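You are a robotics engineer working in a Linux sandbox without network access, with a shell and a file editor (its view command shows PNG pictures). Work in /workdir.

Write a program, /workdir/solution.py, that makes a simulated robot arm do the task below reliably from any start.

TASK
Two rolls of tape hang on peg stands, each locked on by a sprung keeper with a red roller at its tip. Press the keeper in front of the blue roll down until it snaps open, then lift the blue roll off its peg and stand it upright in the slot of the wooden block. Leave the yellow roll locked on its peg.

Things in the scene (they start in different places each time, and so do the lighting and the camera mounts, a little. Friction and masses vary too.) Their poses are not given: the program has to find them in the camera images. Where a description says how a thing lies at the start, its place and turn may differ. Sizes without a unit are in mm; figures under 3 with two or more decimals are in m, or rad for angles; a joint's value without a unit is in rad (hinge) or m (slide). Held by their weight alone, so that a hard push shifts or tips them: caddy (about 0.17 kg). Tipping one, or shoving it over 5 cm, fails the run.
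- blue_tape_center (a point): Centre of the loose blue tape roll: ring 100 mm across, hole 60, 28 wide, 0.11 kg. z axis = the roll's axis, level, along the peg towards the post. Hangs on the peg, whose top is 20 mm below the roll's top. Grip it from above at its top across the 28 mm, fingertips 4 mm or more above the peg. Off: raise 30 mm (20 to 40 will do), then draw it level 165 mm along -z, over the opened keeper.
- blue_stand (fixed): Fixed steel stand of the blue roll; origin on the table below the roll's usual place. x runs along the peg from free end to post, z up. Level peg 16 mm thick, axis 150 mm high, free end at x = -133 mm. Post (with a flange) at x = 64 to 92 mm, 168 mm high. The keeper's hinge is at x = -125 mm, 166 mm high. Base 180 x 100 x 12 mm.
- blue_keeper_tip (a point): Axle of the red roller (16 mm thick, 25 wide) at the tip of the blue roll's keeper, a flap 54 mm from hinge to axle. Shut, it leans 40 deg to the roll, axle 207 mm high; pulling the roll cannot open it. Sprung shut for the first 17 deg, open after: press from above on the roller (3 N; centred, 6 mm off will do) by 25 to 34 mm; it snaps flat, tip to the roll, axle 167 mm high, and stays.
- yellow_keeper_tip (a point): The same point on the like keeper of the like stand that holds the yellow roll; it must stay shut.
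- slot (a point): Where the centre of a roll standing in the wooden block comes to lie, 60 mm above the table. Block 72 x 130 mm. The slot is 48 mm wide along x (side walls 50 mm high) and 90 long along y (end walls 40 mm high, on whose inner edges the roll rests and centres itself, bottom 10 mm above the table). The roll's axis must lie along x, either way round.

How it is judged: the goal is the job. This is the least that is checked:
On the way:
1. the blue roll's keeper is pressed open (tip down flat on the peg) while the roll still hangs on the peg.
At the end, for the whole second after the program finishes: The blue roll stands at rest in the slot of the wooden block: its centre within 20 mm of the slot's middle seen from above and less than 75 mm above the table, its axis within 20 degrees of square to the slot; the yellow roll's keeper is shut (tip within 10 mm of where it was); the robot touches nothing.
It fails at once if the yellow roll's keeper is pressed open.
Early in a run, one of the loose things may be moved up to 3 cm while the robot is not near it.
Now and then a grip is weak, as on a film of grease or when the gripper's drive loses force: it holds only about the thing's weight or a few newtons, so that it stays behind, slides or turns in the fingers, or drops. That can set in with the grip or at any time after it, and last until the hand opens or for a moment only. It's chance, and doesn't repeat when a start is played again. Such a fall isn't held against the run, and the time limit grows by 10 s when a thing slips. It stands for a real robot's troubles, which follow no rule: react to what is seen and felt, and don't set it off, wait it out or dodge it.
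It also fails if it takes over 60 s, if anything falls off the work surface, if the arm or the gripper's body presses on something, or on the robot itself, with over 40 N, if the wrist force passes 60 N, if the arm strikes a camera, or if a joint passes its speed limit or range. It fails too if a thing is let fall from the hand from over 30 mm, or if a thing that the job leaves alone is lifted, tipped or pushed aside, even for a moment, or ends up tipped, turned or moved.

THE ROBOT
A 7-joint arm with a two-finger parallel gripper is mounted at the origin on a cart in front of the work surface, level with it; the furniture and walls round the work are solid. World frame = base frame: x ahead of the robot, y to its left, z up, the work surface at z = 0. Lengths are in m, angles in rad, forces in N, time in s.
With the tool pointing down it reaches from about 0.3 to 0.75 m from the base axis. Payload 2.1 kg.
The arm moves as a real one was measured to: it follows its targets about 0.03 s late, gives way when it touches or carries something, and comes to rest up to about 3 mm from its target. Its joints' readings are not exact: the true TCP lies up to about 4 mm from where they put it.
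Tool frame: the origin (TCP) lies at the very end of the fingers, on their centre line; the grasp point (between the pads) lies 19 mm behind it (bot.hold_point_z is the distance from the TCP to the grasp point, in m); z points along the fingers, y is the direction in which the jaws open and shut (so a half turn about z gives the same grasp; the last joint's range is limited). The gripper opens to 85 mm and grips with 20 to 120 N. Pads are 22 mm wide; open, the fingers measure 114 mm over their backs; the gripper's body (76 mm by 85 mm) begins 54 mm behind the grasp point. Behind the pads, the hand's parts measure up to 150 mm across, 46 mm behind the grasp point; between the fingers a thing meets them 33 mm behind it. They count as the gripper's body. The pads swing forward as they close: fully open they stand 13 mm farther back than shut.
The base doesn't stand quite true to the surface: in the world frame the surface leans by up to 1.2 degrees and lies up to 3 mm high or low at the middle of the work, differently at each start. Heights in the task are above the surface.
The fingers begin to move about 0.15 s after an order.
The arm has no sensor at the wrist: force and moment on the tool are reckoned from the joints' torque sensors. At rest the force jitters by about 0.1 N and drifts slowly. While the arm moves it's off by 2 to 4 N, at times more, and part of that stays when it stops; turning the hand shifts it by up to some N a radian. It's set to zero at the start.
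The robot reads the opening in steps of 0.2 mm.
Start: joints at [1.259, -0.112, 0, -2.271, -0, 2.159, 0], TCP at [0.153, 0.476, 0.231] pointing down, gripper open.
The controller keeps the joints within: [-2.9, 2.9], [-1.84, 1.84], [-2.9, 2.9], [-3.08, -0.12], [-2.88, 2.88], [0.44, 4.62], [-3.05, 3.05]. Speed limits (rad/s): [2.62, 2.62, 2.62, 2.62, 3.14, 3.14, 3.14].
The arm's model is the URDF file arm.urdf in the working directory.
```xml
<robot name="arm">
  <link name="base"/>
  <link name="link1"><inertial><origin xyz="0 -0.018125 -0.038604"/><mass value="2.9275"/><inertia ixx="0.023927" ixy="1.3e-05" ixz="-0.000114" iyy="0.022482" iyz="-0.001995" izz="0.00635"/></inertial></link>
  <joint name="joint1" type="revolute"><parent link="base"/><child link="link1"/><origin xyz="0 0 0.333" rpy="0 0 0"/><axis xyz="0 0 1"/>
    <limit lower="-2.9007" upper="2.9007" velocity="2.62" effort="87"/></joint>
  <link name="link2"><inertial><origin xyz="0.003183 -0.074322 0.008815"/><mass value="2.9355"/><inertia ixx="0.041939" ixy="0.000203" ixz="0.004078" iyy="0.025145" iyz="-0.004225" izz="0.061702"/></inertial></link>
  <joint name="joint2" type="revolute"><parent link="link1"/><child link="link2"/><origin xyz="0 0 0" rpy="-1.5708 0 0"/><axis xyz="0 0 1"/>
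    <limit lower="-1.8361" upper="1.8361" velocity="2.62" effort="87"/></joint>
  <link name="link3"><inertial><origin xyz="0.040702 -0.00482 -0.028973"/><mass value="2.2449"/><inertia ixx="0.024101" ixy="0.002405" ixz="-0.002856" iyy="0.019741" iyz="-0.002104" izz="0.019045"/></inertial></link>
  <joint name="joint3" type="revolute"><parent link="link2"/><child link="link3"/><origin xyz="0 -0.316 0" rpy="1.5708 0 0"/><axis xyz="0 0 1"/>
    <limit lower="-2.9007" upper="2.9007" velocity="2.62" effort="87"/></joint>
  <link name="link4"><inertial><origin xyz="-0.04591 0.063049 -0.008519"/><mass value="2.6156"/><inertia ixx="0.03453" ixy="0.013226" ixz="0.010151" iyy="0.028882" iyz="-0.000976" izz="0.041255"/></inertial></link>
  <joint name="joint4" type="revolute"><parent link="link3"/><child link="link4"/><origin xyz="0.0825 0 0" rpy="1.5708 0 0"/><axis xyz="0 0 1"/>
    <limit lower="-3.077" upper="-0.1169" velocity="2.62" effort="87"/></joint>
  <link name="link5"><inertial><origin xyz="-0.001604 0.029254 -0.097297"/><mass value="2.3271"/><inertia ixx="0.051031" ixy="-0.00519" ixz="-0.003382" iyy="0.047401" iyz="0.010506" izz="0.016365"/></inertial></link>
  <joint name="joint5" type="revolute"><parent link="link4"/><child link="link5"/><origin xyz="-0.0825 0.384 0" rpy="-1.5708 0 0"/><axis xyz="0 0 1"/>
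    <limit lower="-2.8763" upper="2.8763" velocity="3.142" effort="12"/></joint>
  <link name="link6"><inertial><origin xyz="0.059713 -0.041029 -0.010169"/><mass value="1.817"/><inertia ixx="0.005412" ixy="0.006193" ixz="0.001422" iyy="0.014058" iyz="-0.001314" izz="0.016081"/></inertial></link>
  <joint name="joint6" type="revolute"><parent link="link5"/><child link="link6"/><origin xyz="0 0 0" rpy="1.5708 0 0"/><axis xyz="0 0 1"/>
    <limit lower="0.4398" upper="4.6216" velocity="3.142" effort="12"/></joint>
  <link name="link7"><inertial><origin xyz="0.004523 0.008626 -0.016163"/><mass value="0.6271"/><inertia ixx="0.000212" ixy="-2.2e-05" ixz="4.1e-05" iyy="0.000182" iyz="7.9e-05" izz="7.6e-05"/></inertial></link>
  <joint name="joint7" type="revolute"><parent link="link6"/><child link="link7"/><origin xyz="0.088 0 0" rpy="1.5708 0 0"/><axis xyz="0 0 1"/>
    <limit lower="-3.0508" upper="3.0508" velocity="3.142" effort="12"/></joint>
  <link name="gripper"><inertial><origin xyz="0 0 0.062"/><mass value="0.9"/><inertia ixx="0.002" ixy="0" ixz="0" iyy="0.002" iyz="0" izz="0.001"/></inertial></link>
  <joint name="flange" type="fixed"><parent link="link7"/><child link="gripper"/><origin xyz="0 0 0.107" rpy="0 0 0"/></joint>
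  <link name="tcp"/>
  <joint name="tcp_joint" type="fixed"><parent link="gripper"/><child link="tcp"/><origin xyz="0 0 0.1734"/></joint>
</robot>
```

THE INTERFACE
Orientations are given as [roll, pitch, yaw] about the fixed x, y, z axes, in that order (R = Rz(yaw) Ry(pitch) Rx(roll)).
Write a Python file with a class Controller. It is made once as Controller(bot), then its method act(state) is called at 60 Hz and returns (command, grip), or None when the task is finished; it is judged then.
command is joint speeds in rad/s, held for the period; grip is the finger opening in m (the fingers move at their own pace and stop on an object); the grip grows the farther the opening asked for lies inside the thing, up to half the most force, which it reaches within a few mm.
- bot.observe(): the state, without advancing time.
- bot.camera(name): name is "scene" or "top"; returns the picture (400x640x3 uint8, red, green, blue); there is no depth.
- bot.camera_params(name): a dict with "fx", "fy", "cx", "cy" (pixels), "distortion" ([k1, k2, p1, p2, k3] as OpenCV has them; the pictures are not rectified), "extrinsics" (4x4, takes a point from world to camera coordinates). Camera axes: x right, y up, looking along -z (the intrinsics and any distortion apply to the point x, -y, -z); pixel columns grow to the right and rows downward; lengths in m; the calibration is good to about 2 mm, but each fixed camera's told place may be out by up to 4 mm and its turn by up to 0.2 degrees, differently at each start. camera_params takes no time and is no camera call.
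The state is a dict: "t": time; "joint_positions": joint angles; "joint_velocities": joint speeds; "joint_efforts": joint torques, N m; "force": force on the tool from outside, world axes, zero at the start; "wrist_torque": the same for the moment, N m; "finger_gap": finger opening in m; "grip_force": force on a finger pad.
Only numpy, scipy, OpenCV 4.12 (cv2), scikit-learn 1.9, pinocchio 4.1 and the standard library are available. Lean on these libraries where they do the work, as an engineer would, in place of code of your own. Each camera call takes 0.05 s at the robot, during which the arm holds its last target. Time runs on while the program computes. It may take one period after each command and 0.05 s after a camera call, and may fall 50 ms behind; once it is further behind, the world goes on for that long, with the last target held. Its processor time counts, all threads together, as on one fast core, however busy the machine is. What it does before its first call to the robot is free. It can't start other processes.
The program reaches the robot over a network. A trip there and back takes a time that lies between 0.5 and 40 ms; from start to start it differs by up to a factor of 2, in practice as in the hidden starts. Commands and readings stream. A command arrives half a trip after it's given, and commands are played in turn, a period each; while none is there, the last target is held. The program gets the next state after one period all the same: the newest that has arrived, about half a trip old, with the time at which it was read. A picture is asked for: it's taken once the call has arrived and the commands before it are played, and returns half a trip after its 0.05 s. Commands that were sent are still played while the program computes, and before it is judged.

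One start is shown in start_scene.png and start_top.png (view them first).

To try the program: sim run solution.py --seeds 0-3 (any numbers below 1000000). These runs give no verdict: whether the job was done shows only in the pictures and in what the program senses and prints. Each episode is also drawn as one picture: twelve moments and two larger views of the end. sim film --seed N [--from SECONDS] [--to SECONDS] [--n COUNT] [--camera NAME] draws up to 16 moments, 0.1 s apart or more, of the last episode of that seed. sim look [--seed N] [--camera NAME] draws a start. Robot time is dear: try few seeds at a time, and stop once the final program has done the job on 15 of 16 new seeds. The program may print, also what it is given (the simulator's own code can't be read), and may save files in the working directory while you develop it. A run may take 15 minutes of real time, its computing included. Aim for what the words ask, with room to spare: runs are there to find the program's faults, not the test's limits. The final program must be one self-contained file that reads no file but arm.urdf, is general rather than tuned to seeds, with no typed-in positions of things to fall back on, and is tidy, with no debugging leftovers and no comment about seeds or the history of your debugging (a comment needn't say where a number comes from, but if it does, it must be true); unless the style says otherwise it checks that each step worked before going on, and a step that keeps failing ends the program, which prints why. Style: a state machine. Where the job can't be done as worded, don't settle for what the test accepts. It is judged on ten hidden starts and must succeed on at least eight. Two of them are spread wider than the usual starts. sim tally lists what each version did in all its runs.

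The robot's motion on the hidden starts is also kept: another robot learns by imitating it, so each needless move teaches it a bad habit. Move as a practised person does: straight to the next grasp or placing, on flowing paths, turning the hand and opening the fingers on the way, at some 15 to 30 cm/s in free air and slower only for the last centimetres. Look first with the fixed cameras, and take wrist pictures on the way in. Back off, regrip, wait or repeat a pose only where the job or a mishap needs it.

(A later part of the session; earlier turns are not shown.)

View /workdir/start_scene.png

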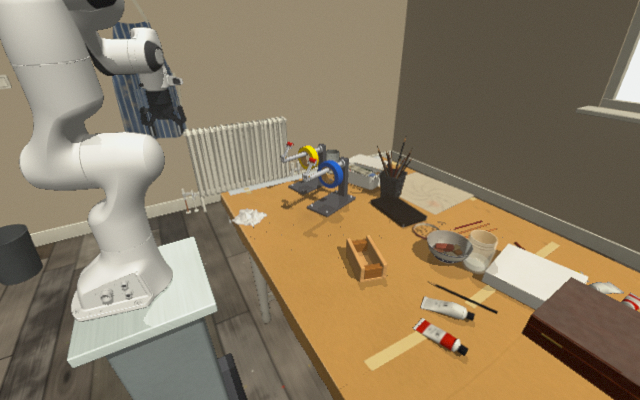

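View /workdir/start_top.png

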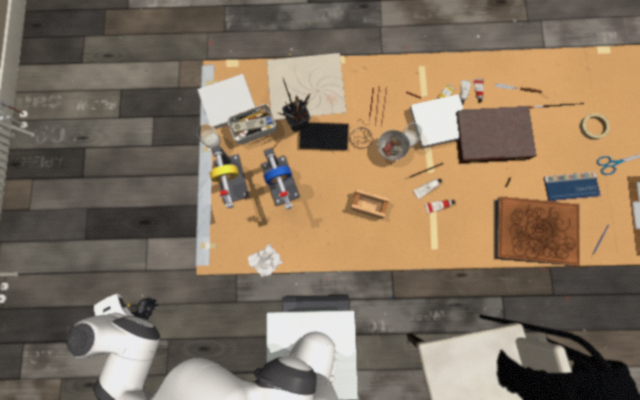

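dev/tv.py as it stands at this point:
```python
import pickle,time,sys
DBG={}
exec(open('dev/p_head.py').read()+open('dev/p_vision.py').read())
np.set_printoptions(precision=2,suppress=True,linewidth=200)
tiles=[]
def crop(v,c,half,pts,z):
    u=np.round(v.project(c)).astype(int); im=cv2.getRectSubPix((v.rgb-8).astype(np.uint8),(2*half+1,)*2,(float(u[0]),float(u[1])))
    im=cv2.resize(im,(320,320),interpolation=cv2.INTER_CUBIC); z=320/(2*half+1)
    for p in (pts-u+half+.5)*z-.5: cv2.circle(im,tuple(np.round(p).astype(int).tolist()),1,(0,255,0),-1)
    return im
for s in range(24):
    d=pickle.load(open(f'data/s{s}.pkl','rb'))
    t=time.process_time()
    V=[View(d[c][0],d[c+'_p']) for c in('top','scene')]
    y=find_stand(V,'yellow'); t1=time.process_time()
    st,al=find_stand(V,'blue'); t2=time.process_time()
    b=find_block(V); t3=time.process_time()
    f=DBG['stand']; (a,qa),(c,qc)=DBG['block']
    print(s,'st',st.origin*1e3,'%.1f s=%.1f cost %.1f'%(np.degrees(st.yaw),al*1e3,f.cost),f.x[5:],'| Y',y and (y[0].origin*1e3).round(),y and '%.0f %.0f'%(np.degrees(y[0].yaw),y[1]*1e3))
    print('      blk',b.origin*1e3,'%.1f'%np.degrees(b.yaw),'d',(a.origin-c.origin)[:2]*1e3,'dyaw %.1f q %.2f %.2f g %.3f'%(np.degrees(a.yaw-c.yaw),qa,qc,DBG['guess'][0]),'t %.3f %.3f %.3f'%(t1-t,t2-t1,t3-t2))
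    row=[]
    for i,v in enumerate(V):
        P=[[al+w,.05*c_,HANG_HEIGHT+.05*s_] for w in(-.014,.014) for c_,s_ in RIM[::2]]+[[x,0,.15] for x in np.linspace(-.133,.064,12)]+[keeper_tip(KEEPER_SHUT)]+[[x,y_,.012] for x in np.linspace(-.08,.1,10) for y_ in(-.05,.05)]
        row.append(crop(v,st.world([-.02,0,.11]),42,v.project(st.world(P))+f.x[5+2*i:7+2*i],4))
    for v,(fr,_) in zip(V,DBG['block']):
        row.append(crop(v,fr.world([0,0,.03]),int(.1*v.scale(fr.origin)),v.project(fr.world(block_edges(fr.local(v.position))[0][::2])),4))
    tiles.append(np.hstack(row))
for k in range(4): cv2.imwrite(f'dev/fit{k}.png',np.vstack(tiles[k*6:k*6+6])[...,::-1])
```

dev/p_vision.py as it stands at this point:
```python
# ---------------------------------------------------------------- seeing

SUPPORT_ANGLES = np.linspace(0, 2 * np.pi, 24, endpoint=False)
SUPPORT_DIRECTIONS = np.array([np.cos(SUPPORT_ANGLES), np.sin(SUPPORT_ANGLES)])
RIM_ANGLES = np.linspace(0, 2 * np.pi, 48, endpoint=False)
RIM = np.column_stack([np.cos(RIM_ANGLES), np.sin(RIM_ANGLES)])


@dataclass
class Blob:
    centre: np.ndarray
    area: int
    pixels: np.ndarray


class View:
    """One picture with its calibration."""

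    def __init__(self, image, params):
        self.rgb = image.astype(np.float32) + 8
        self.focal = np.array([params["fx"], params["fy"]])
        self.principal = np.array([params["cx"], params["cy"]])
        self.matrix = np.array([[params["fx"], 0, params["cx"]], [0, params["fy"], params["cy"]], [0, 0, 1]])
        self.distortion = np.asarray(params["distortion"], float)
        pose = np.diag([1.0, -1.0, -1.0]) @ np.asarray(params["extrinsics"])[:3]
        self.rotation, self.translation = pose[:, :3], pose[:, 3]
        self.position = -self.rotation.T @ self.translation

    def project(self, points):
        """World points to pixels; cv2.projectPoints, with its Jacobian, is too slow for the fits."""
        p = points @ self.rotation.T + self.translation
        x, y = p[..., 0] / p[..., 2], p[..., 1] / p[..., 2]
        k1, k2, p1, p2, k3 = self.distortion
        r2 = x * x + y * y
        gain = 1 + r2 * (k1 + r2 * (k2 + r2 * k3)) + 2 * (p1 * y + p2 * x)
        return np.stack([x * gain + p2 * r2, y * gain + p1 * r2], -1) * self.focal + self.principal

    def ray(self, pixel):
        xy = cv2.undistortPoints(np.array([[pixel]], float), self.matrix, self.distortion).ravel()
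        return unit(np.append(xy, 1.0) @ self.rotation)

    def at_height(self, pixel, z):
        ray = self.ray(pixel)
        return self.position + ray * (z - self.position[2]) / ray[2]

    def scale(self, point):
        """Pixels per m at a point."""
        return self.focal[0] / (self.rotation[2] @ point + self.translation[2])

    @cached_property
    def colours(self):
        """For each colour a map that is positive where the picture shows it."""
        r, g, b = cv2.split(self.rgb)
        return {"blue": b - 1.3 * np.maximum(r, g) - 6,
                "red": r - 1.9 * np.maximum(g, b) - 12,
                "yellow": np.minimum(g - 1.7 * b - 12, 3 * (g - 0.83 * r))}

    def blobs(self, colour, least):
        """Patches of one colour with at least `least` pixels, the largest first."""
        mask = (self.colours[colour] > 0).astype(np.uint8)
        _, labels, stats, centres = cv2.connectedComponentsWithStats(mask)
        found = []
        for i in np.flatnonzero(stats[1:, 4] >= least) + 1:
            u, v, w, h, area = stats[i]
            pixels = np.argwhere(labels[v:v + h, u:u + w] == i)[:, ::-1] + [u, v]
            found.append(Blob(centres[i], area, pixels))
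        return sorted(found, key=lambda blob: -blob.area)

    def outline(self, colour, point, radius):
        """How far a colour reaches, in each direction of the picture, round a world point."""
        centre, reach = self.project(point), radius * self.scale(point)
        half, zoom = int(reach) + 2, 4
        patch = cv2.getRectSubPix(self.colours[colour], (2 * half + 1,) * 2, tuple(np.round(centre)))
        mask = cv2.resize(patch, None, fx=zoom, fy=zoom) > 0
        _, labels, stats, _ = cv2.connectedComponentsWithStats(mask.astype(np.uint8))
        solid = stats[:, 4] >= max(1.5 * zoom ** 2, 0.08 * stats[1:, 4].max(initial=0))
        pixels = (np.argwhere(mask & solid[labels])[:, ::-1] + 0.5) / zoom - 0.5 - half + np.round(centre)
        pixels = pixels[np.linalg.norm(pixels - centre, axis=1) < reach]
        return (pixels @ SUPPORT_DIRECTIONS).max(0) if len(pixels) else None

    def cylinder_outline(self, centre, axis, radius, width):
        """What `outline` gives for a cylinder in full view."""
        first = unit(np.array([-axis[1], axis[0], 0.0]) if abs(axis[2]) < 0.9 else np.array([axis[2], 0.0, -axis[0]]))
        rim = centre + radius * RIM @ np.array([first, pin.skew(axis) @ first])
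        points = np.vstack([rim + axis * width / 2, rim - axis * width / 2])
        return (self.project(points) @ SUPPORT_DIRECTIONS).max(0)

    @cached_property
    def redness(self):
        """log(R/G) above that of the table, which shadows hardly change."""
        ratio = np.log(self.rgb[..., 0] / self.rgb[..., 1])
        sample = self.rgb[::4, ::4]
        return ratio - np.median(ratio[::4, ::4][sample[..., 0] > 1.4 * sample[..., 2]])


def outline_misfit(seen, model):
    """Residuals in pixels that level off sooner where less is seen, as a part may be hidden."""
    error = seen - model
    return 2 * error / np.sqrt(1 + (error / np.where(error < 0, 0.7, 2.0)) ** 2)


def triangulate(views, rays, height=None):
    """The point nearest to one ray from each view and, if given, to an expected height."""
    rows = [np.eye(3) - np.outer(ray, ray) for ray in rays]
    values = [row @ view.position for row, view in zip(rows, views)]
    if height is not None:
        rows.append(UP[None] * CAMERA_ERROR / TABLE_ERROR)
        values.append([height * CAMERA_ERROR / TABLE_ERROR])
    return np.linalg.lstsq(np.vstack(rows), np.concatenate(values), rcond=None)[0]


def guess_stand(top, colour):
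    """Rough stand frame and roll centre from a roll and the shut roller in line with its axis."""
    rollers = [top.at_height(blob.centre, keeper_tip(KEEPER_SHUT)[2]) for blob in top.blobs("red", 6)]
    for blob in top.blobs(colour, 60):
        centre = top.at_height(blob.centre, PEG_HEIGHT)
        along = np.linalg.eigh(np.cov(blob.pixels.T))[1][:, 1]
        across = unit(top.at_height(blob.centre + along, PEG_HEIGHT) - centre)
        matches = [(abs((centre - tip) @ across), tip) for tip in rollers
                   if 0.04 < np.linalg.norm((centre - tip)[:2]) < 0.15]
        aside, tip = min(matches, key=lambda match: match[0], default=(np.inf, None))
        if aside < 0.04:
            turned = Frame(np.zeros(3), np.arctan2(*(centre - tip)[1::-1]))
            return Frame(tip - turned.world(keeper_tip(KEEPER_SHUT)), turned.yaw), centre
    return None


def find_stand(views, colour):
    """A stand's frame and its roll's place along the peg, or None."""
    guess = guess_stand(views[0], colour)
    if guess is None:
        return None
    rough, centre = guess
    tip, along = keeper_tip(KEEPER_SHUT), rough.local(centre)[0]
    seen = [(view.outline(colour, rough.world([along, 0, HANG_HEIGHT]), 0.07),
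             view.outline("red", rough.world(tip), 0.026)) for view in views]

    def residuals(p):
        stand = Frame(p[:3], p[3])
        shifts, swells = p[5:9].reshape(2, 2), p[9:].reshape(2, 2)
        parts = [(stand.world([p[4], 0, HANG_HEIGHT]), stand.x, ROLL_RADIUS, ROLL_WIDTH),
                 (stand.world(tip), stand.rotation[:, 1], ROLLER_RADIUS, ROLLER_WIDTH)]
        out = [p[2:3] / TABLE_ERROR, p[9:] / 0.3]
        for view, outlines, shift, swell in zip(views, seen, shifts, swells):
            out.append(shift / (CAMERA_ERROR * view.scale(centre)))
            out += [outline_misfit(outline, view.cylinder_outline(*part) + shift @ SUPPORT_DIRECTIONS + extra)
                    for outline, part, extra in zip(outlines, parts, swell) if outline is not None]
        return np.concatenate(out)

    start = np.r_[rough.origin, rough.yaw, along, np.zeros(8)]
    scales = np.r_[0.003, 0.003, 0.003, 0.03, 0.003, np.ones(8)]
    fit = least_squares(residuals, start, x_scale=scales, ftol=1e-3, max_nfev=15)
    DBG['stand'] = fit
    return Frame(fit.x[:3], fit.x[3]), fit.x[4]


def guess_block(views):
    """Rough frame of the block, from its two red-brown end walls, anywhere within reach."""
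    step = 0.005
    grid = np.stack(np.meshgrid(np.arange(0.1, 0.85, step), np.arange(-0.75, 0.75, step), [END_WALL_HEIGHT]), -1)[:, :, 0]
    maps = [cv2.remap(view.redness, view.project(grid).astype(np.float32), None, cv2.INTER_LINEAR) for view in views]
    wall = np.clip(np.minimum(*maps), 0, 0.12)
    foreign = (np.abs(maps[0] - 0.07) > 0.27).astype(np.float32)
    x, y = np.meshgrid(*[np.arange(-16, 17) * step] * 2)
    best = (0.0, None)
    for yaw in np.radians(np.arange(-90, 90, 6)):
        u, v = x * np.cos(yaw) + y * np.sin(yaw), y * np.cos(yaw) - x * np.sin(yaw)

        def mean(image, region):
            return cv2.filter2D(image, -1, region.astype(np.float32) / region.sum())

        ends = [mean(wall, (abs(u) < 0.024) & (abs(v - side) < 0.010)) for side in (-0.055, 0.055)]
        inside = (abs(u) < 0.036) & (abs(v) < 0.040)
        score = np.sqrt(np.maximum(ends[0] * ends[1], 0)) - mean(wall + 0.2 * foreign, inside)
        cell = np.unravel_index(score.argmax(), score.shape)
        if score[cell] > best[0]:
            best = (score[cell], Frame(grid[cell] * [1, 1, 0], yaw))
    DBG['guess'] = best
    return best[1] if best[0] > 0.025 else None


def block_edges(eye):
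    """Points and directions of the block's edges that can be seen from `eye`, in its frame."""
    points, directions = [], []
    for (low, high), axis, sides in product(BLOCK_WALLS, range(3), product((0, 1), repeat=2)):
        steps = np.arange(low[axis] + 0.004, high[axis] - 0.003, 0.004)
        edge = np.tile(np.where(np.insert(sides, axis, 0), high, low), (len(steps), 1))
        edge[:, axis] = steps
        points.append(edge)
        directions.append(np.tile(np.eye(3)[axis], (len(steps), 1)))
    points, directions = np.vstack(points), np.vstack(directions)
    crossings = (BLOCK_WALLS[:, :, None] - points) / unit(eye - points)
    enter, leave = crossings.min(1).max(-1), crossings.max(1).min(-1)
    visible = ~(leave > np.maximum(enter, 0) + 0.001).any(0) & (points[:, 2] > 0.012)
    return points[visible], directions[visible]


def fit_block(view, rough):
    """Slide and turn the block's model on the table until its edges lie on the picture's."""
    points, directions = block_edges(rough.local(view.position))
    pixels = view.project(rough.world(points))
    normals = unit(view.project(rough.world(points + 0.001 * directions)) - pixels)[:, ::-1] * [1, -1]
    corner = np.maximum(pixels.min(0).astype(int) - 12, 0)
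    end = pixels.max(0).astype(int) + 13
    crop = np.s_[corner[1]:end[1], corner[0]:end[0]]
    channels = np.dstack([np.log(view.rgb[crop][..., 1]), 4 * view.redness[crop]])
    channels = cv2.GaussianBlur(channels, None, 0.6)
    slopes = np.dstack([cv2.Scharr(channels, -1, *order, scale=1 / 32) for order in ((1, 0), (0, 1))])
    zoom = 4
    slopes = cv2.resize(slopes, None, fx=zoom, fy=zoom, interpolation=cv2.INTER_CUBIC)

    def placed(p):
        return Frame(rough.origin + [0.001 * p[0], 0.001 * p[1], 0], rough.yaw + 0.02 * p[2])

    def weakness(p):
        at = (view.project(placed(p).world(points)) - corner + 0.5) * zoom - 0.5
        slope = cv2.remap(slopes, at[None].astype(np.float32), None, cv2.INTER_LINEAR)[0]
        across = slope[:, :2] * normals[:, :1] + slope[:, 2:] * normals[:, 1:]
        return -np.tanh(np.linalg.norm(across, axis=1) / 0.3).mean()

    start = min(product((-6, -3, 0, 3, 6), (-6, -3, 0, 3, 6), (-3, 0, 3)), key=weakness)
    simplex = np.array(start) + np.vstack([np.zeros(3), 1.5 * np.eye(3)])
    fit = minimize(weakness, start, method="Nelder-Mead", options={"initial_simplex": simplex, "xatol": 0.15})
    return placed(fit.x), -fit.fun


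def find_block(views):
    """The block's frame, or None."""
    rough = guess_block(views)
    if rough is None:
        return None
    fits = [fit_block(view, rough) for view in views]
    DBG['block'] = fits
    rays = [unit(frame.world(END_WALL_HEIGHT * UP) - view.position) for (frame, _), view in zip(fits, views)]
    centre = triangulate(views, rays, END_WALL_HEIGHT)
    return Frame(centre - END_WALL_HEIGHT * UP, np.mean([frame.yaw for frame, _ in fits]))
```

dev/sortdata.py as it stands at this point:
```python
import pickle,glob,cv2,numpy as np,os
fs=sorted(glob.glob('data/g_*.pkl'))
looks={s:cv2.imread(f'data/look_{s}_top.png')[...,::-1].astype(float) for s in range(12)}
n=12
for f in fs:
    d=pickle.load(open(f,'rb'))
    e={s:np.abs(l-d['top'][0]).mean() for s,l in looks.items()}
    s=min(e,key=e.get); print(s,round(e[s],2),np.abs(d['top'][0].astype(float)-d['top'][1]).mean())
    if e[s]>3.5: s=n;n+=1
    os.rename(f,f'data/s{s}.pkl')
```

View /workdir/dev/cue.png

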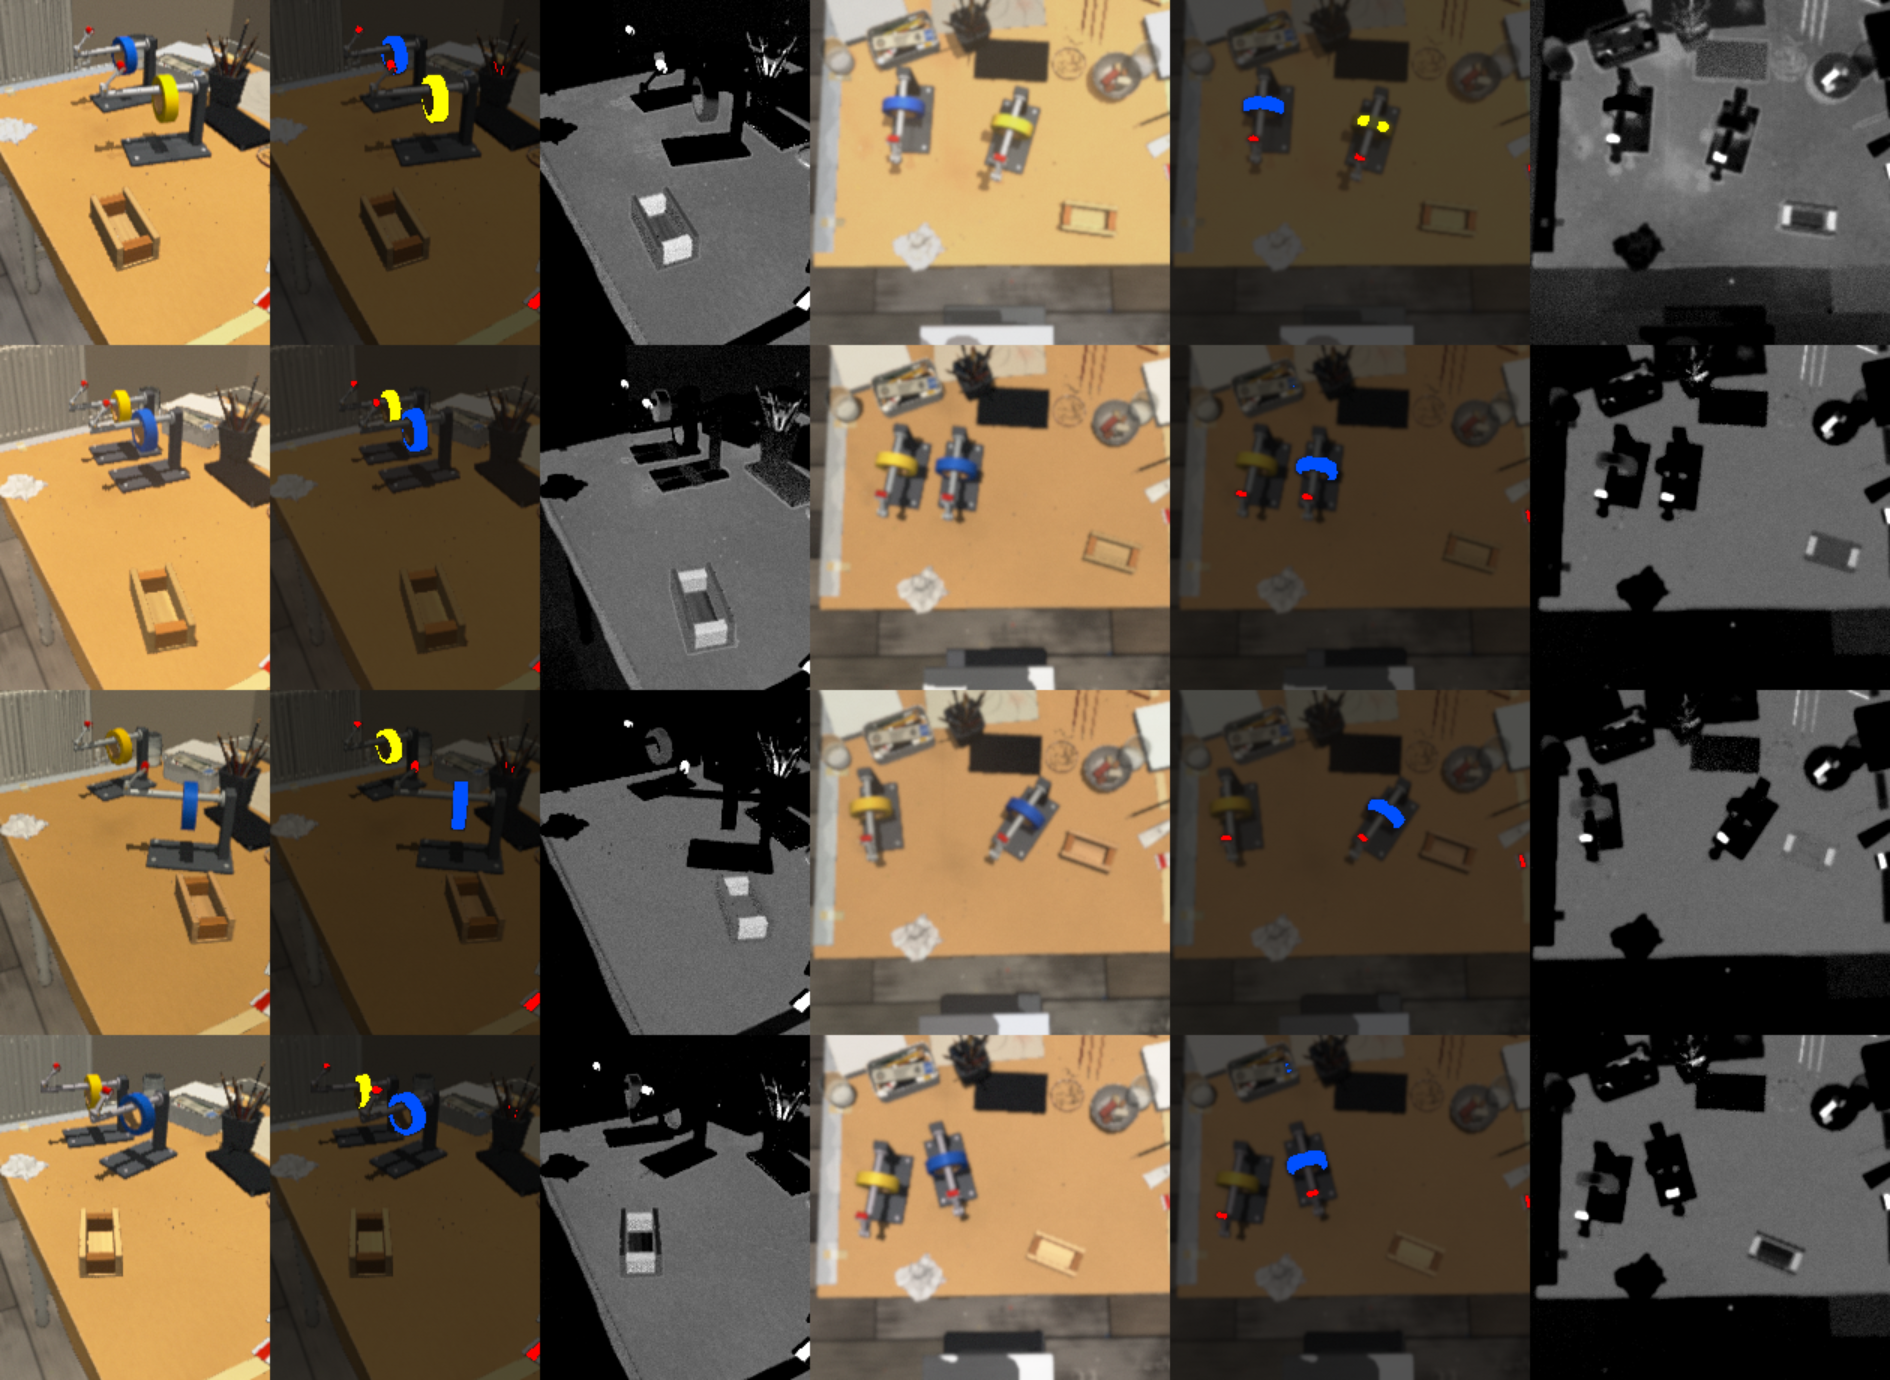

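```bash
cd /workdir; python3 - <<'E'
s=open('dev/p_vision.py').read()
s=s.replace('np.minimum(g - 1.7 * b - 12, 3 * (g - 0.83 * r))','2.25 * g - 1.5 * r - b - 4')
s=s.replace('''        sample = self.rgb[::4, ::4]
        return ratio - np.median(ratio[::4, ::4][sample[..., 0] > 1.4 * sample[..., 2]])''','''        r, _, b = cv2.split(self.rgb[::4, ::4])
        wood = r > 1.5 * b
        return np.clip(ratio - np.median(ratio[::4, ::4][wood & (r > np.median(r[wood]))]), -0.2, 0.35)''')
a=s.index('def guess_block')
s=s[:a]+'''def guess_block(views, around, reach):
    """Rough frame of the block: match its two red-brown end walls in the pictures, seen from above."""
    step = 0.005
    offsets = np.arange(-reach - 0.08, reach + 0.08, step)
    grid = np.stack(np.meshgrid(around[0] + offsets, around[1] + offsets, [END_WALL_HEIGHT]), -1)[:, :, 0]
    plans = [cv2.remap(view.redness, view.project(grid).astype(np.float32), None, cv2.INTER_LINEAR) for view in views]
    plan = np.mean([np.clip(plan, -0.04, 0.15) for plan in plans], 0)
    x, y = np.meshgrid(*[np.arange(-16, 17) * step] * 2)
    best = (0.0, None)
    for yaw in np.radians(np.arange(-90, 90, 7.5)):
        u, v = x * np.cos(yaw) + y * np.sin(yaw), y * np.cos(yaw) - x * np.sin(yaw)
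        walls = cv2.GaussianBlur(((abs(u) < 0.024) & (abs(abs(v) - 0.055) < 0.011)).astype(np.float32), None, 0.8)
        _, score, _, (column, row) = cv2.minMaxLoc(cv2.matchTemplate(plan, walls, cv2.TM_CCOEFF_NORMED))
        if score > best[0]:
            best = (score, Frame(grid[row + 16, column + 16] * [1, 1, 0], yaw))
    DBG['guess'] = best
    return best[1] if best[0] > 0.45 else None


def block_template(view, block):
    """For each pixel round the block: the point seen there, in its frame, and each face's share in the pixel."""
    zoom = 3
    eye = block.local(view.position)
    boxes = np.vstack([BLOCK_WALLS, [[[-0.024, -0.065, 0], [0.024, 0.065, 0.006]], [[-1, -1, -1], [1, 1, 0]]]])
    corners = view.project(block.world(list(product(*zip(BLOCK_WALLS[0, 0], BLOCK_WALLS[1, 1])))))
    first, last = corners.min(0).astype(int) - 3, corners.max(0).astype(int) + 4
    size = tuple(last - first)
    u, v = np.meshgrid(*[a + (np.arange(n * zoom) + 0.5) / zoom - 0.5 for a, n in zip(first, size)])
    xy = cv2.undistortPoints(np.dstack([u, v]).reshape(-1, 1, 2), view.matrix, view.distortion)[:, 0]
    rays = (np.column_stack([xy, np.ones(len(xy))]) @ view.rotation @ block.rotation).T.astype(np.float32, order="C")
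    depth, face = np.full(len(xy), 3, np.float32), np.zeros(len(xy), int)
    for i, box in enumerate(boxes):
        crossings = (box - eye).astype(np.float32)[..., None] / rays
        entries = crossings.min(0)
        enter = entries.max(0)
        hit = (enter < crossings.max(0).min(0)) & (enter < depth)
        depth[hit], face[hit] = enter[hit], 3 * i + entries[:, hit].argmax(0)
    points = (eye + (rays * depth).T).reshape(*u.shape, 3)[1::zoom, 1::zoom]
    shares = [cv2.resize((face == i).reshape(u.shape).astype(np.float32), size, interpolation=cv2.INTER_AREA)
              for i in np.unique(face)]
    shares = cv2.GaussianBlur(np.dstack(shares), None, 0.8)
    near = cv2.dilate((points[..., 2] > 0.001).astype(np.uint8), np.ones((5, 5))) > 0
    return points[near], shares[near]


def fit_block(view, block):
    """Slide and turn the block until each face covers one colour; also the share of the colours explained."""
    channels = np.dstack([view.redness / 0.03, np.log(view.rgb[..., 1]) / DBG.get('lum',0.3)])
    channels = cv2.GaussianBlur(channels, None, 0.5)
    for _ in range(2):
        points, shares = block_template(view, block)
        solver = np.linalg.pinv(shares, 0.01)

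        def placed(p):
            return Frame(block.origin + [0.001 * p[0], 0.001 * p[1], 0], block.yaw + 0.02 * p[2])

        def sample(p):
            at = view.project(placed(p).world(points)).astype(np.float32)
            return cv2.remap(channels, at[None], None, cv2.INTER_CUBIC)[0].astype(float)

        def residuals(p):
            colours = sample(p)
            return (colours - shares @ (solver @ colours)).ravel()

        def slopes(p):
            return np.column_stack([residuals(p + step / 2) - residuals(p - step / 2) for step in np.eye(3)])

        fit = least_squares(residuals, np.zeros(3), slopes, loss="soft_l1", ftol=1e-3, max_nfev=8)
        explained = 1 - np.mean(fit.fun ** 2) / sample(fit.x).var(0).mean()
        block = placed(fit.x)
    return block, explained


def find_block(views, around=(0.45, 0.0), reach=0.55):
    """The block's frame, or None."""
    rough = guess_block(views, around, reach)
    if rough is None:
        return None
    fits = [fit_block(view, rough) for view in views]
    DBG['block'] = fits
    rays = [unit(frame.world(END_WALL_HEIGHT * UP) - view.position) for (frame, _), view in zip(fits, views)]
    centre = triangulate(views, rays, END_WALL_HEIGHT)
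    return Frame(centre - END_WALL_HEIGHT * UP, np.mean([frame.yaw for frame, _ in fits]))


'''
open('dev/p_vision.py','w').write(s)
t=open('dev/tv.py').read()
t=t.replace("block_edges(fr.local(v.position))[0][::2]","[[x,y,lo_hi[1][2]] for lo_hi in BLOCK_WALLS for x in lo_hi[:,0] for y in np.linspace(*lo_hi[:,1],8)]+[[x,y,lo_hi[1][2]] for lo_hi in BLOCK_WALLS for y in lo_hi[:,1] for x in np.linspace(*lo_hi[:,0],5)]")
open('dev/tv.py','w').write(t)
E
OMP_NUM_THREADS=1 python3 dev/tv.py | cut -c1-170 | awk '/blk/{print; next}{print $1,$(NF-5),$(NF-4),$(NF-3),$(NF-2),$(NF-1),$NF}' | paste - -
```

View /workdir/dev/fit3.png

```text
0 Y [606. -48. 3.] 3 -2	      blk [ 451.17 -338.81   -0.69] -21.7 d [2.94 1.05] dyaw 0.6 q 0.94 0.92 g 0.856 t 0.036 0.025 0.072
1 Y [589. 274. -0.] 10 3	      blk [ 365.89 -310.6    -1.49] 11.4 d [-4.65  6.04] dyaw 0.5 q 0.95 0.89 g 0.761 t 0.033 0.035 0.080
2 Y [627. 4. 0.] 4 2	      blk [ 429.57 -212.95   -1.33] -7.2 d [7.44 2.13] dyaw 0.7 q 0.87 0.84 g 0.764 t 0.036 0.034 0.064
3 Y [550. 241. -0.] -12 3	      blk [ 390.   -174.45   -1.18] -22.8 d [2.66 3.16] dyaw 0.2 q 0.96 0.87 g 0.712 t 0.027 0.030 0.062
4 Y [625. -21. 3.] -11 2	      blk [ 519.88 -323.26    1.15] 9.3 d [-5.61 -1.2 ] dyaw -0.1 q 0.92 0.92 g 0.836 t 0.046 0.037 0.082
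5 Y [598. 202. 3.] -25 3	      blk [ 409.41 -321.25   -2.21] 2.1 d [-1.16  7.37] dyaw -0.1 q 0.96 0.91 g 0.738 t 0.030 0.040 0.086
6 Y [643. -27. 2.] 8 2	      blk [ 553.1  -274.25    1.62] 6.2 d [-3.13 -4.05] dyaw 0.5 q 0.95 0.86 g 0.790 t 0.034 0.027 0.076
7 Y [620. 223. 3.] 21 5	      blk [ 427.43 -297.17   -2.72] -13.3 d [5.71 6.65] dyaw 0.4 q 0.91 0.90 g 0.675 t 0.029 0.034 0.074
8 Y [645. -17. 1.] -11 -1	      blk [ 385.7  -176.42    0.45] 18.8 d [-4.51 -0.11] dyaw 0.2 q 0.97 0.94 g 0.803 t 0.036 0.039 0.075
9 Y [616. 240. 1.] -4 0	      blk [ 473.57 -283.65    0.33] -10.1 d [ 2.96 -2.22] dyaw -0.2 q 0.84 0.84 g 0.773 t 0.030 0.062 0.077
10 Y [596. -70. 2.] 4 2	      blk [ 426.28 -380.58   -0.78] -12.9 d [-1.94  3.4 ] dyaw -0.0 q 0.69 0.85 g 0.843 t 0.046 0.029 0.080
11 Y [606. -16. -2.] 2 1	      blk [ 445.39 -244.98   -1.05] 22.0 d [0.95 3.04] dyaw 0.3 q 0.85 0.81 g 0.866 t 0.038 0.036 0.075
12 Y [634. 291. 0.] -17 1	      blk [ 428.11 -336.46   -0.86] 7.8 d [-1.14  3.04] dyaw -0.1 q 0.96 0.89 g 0.854 t 0.030 0.028 0.084
13 Y [646. 221. 2.] -24 -1	      blk [ 424.32 -266.71    0.15] -11.8 d [ 2.75 -1.44] dyaw 0.5 q 0.95 0.87 g 0.811 t 0.040 0.030 0.073
14 Y [645. 251. -0.] -3 5	      blk [ 562.32 -227.23   -0.04] -1.7 d [-1.72  0.78] dyaw 0.6 q 0.96 0.88 g 0.811 t 0.047 0.036 0.074
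15 Y [604. -68. -1.] -19 4	      blk [ 401.92 -248.95   -3.3 ] -8.2 d [ 1.04 10.42] dyaw 0.7 q 0.96 0.85 g 0.677 t 0.038 0.022 0.072
16 Y [582. -27. 3.] 0 4	      blk [ 529.29 -299.8    -0.4 ] -15.5 d [-3.35  2.73] dyaw 0.3 q 0.92 0.87 g 0.755 t 0.062 0.035 0.071
17 Y [593. 193. 2.] 15 5	      blk [ 454.84 -240.01    2.75] 20.9 d [-5.43 -7.07] dyaw 0.3 q 0.94 0.86 g 0.825 t 0.032 0.033 0.074
18 Y [628. 213. 1.] -13 3	      blk [ 427.8  -305.93   -3.04] -17.4 d [0.85 9.22] dyaw 0.4 q 0.97 0.89 g 0.719 t 0.056 0.030 0.079
19 Y [639. 267. -1.] 8 4	      blk [ 546.58 -267.69   -3.88] -21.0 d [8.72 9.69] dyaw 0.4 q 0.95 0.79 g 0.699 t 0.036 0.058 0.069
20 Y [614. 237. -0.] 18 -1	      blk [ 353.12 -341.46    1.98] -1.5 d [-1.24 -5.62] dyaw 0.1 q 0.87 0.88 g 0.871 t 0.034 0.035 0.086
21 Y [596. -7. 3.] 1 -3	      blk [ 453.68 -184.01    1.56] -2.5 d [-1.47 -4.59] dyaw -0.4 q 0.93 0.89 g 0.814 t 0.038 0.034 0.066
22 Y [630. 229. -1.] 13 0	      blk [ 487.27 -327.7    -0.82] -5.0 d [3.19 1.15] dyaw 0.2 q 0.94 0.90 g 0.798 t 0.062 0.035 0.077
23 Y [619. -33. 3.] -1 3	      blk [ 556.44 -216.42    2.39] -22.1 d [-0.38 -7.97] dyaw 0.4 q 0.89 0.83 g 0.723 t 0.041 0.035 0.063
```

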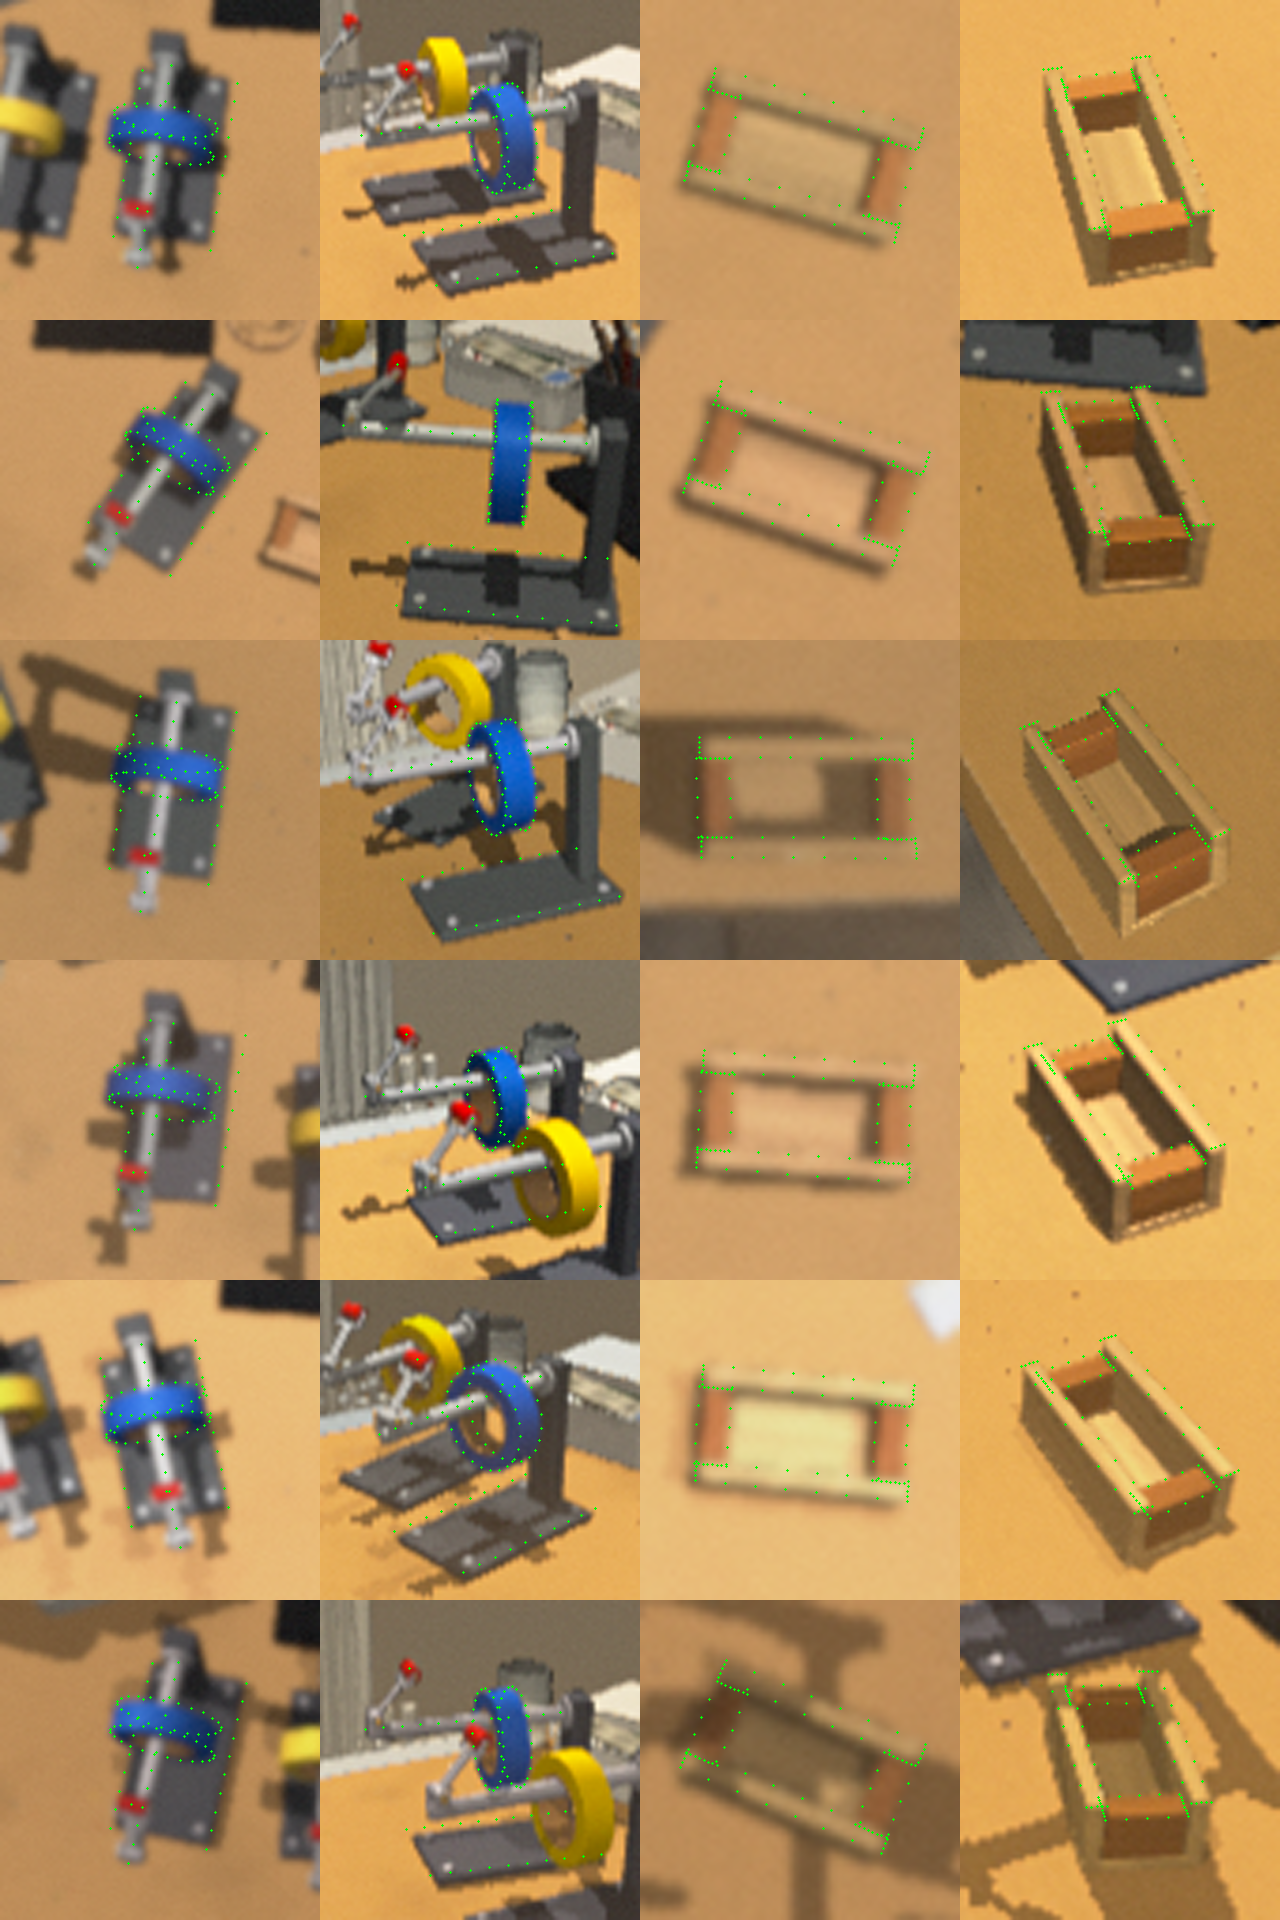

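```bash
cd /workdir; cat > dev/rect.py <<'E'
import pickle
DBG={}
exec(open('dev/p_head.py').read()+open('dev/p_vision.py').read())
out=[]
for s in (1,12,19,17):
    d=pickle.load(open(f'data/s{s}.pkl','rb'))
    V=[View(d[c][0],d[c+'_p']) for c in('top','scene')]
    st,al=find_stand(V,'blue'); f=DBG['stand']
    xs=np.arange(-.16,.13,.0005); row=[]
    for kind in (.012,.16,'side'):
        X,Y=np.meshgrid(xs,np.arange(.09,-.09,-.0005))
        P=np.stack([X,Y,0*X+kind],-1) if kind!='side' else np.stack([X,0*X,Y+.15],-1)
        i=int(kind=='side')
        im=cv2.remap(V[i].rgb-8,(V[i].project(st.world(P))+f.x[5+2*i:7+2*i]).astype(np.float32),None,cv2.INTER_CUBIC).clip(0,255).astype(np.uint8)
        im[20::40,0::40]=(0,255,0); im[21::40,0::40]=(0,255,0); im[20::40,1::40]=(0,255,0); im[180,::3]=(0,255,255); im[::3,320]=(0,255,255)
        row.append(im)
    out.append(np.hstack(row))
cv2.imwrite('dev/rect.png',np.vstack(out)[...,::-1])
E
python3 dev/rect.py
```

View /workdir/dev/rect.png

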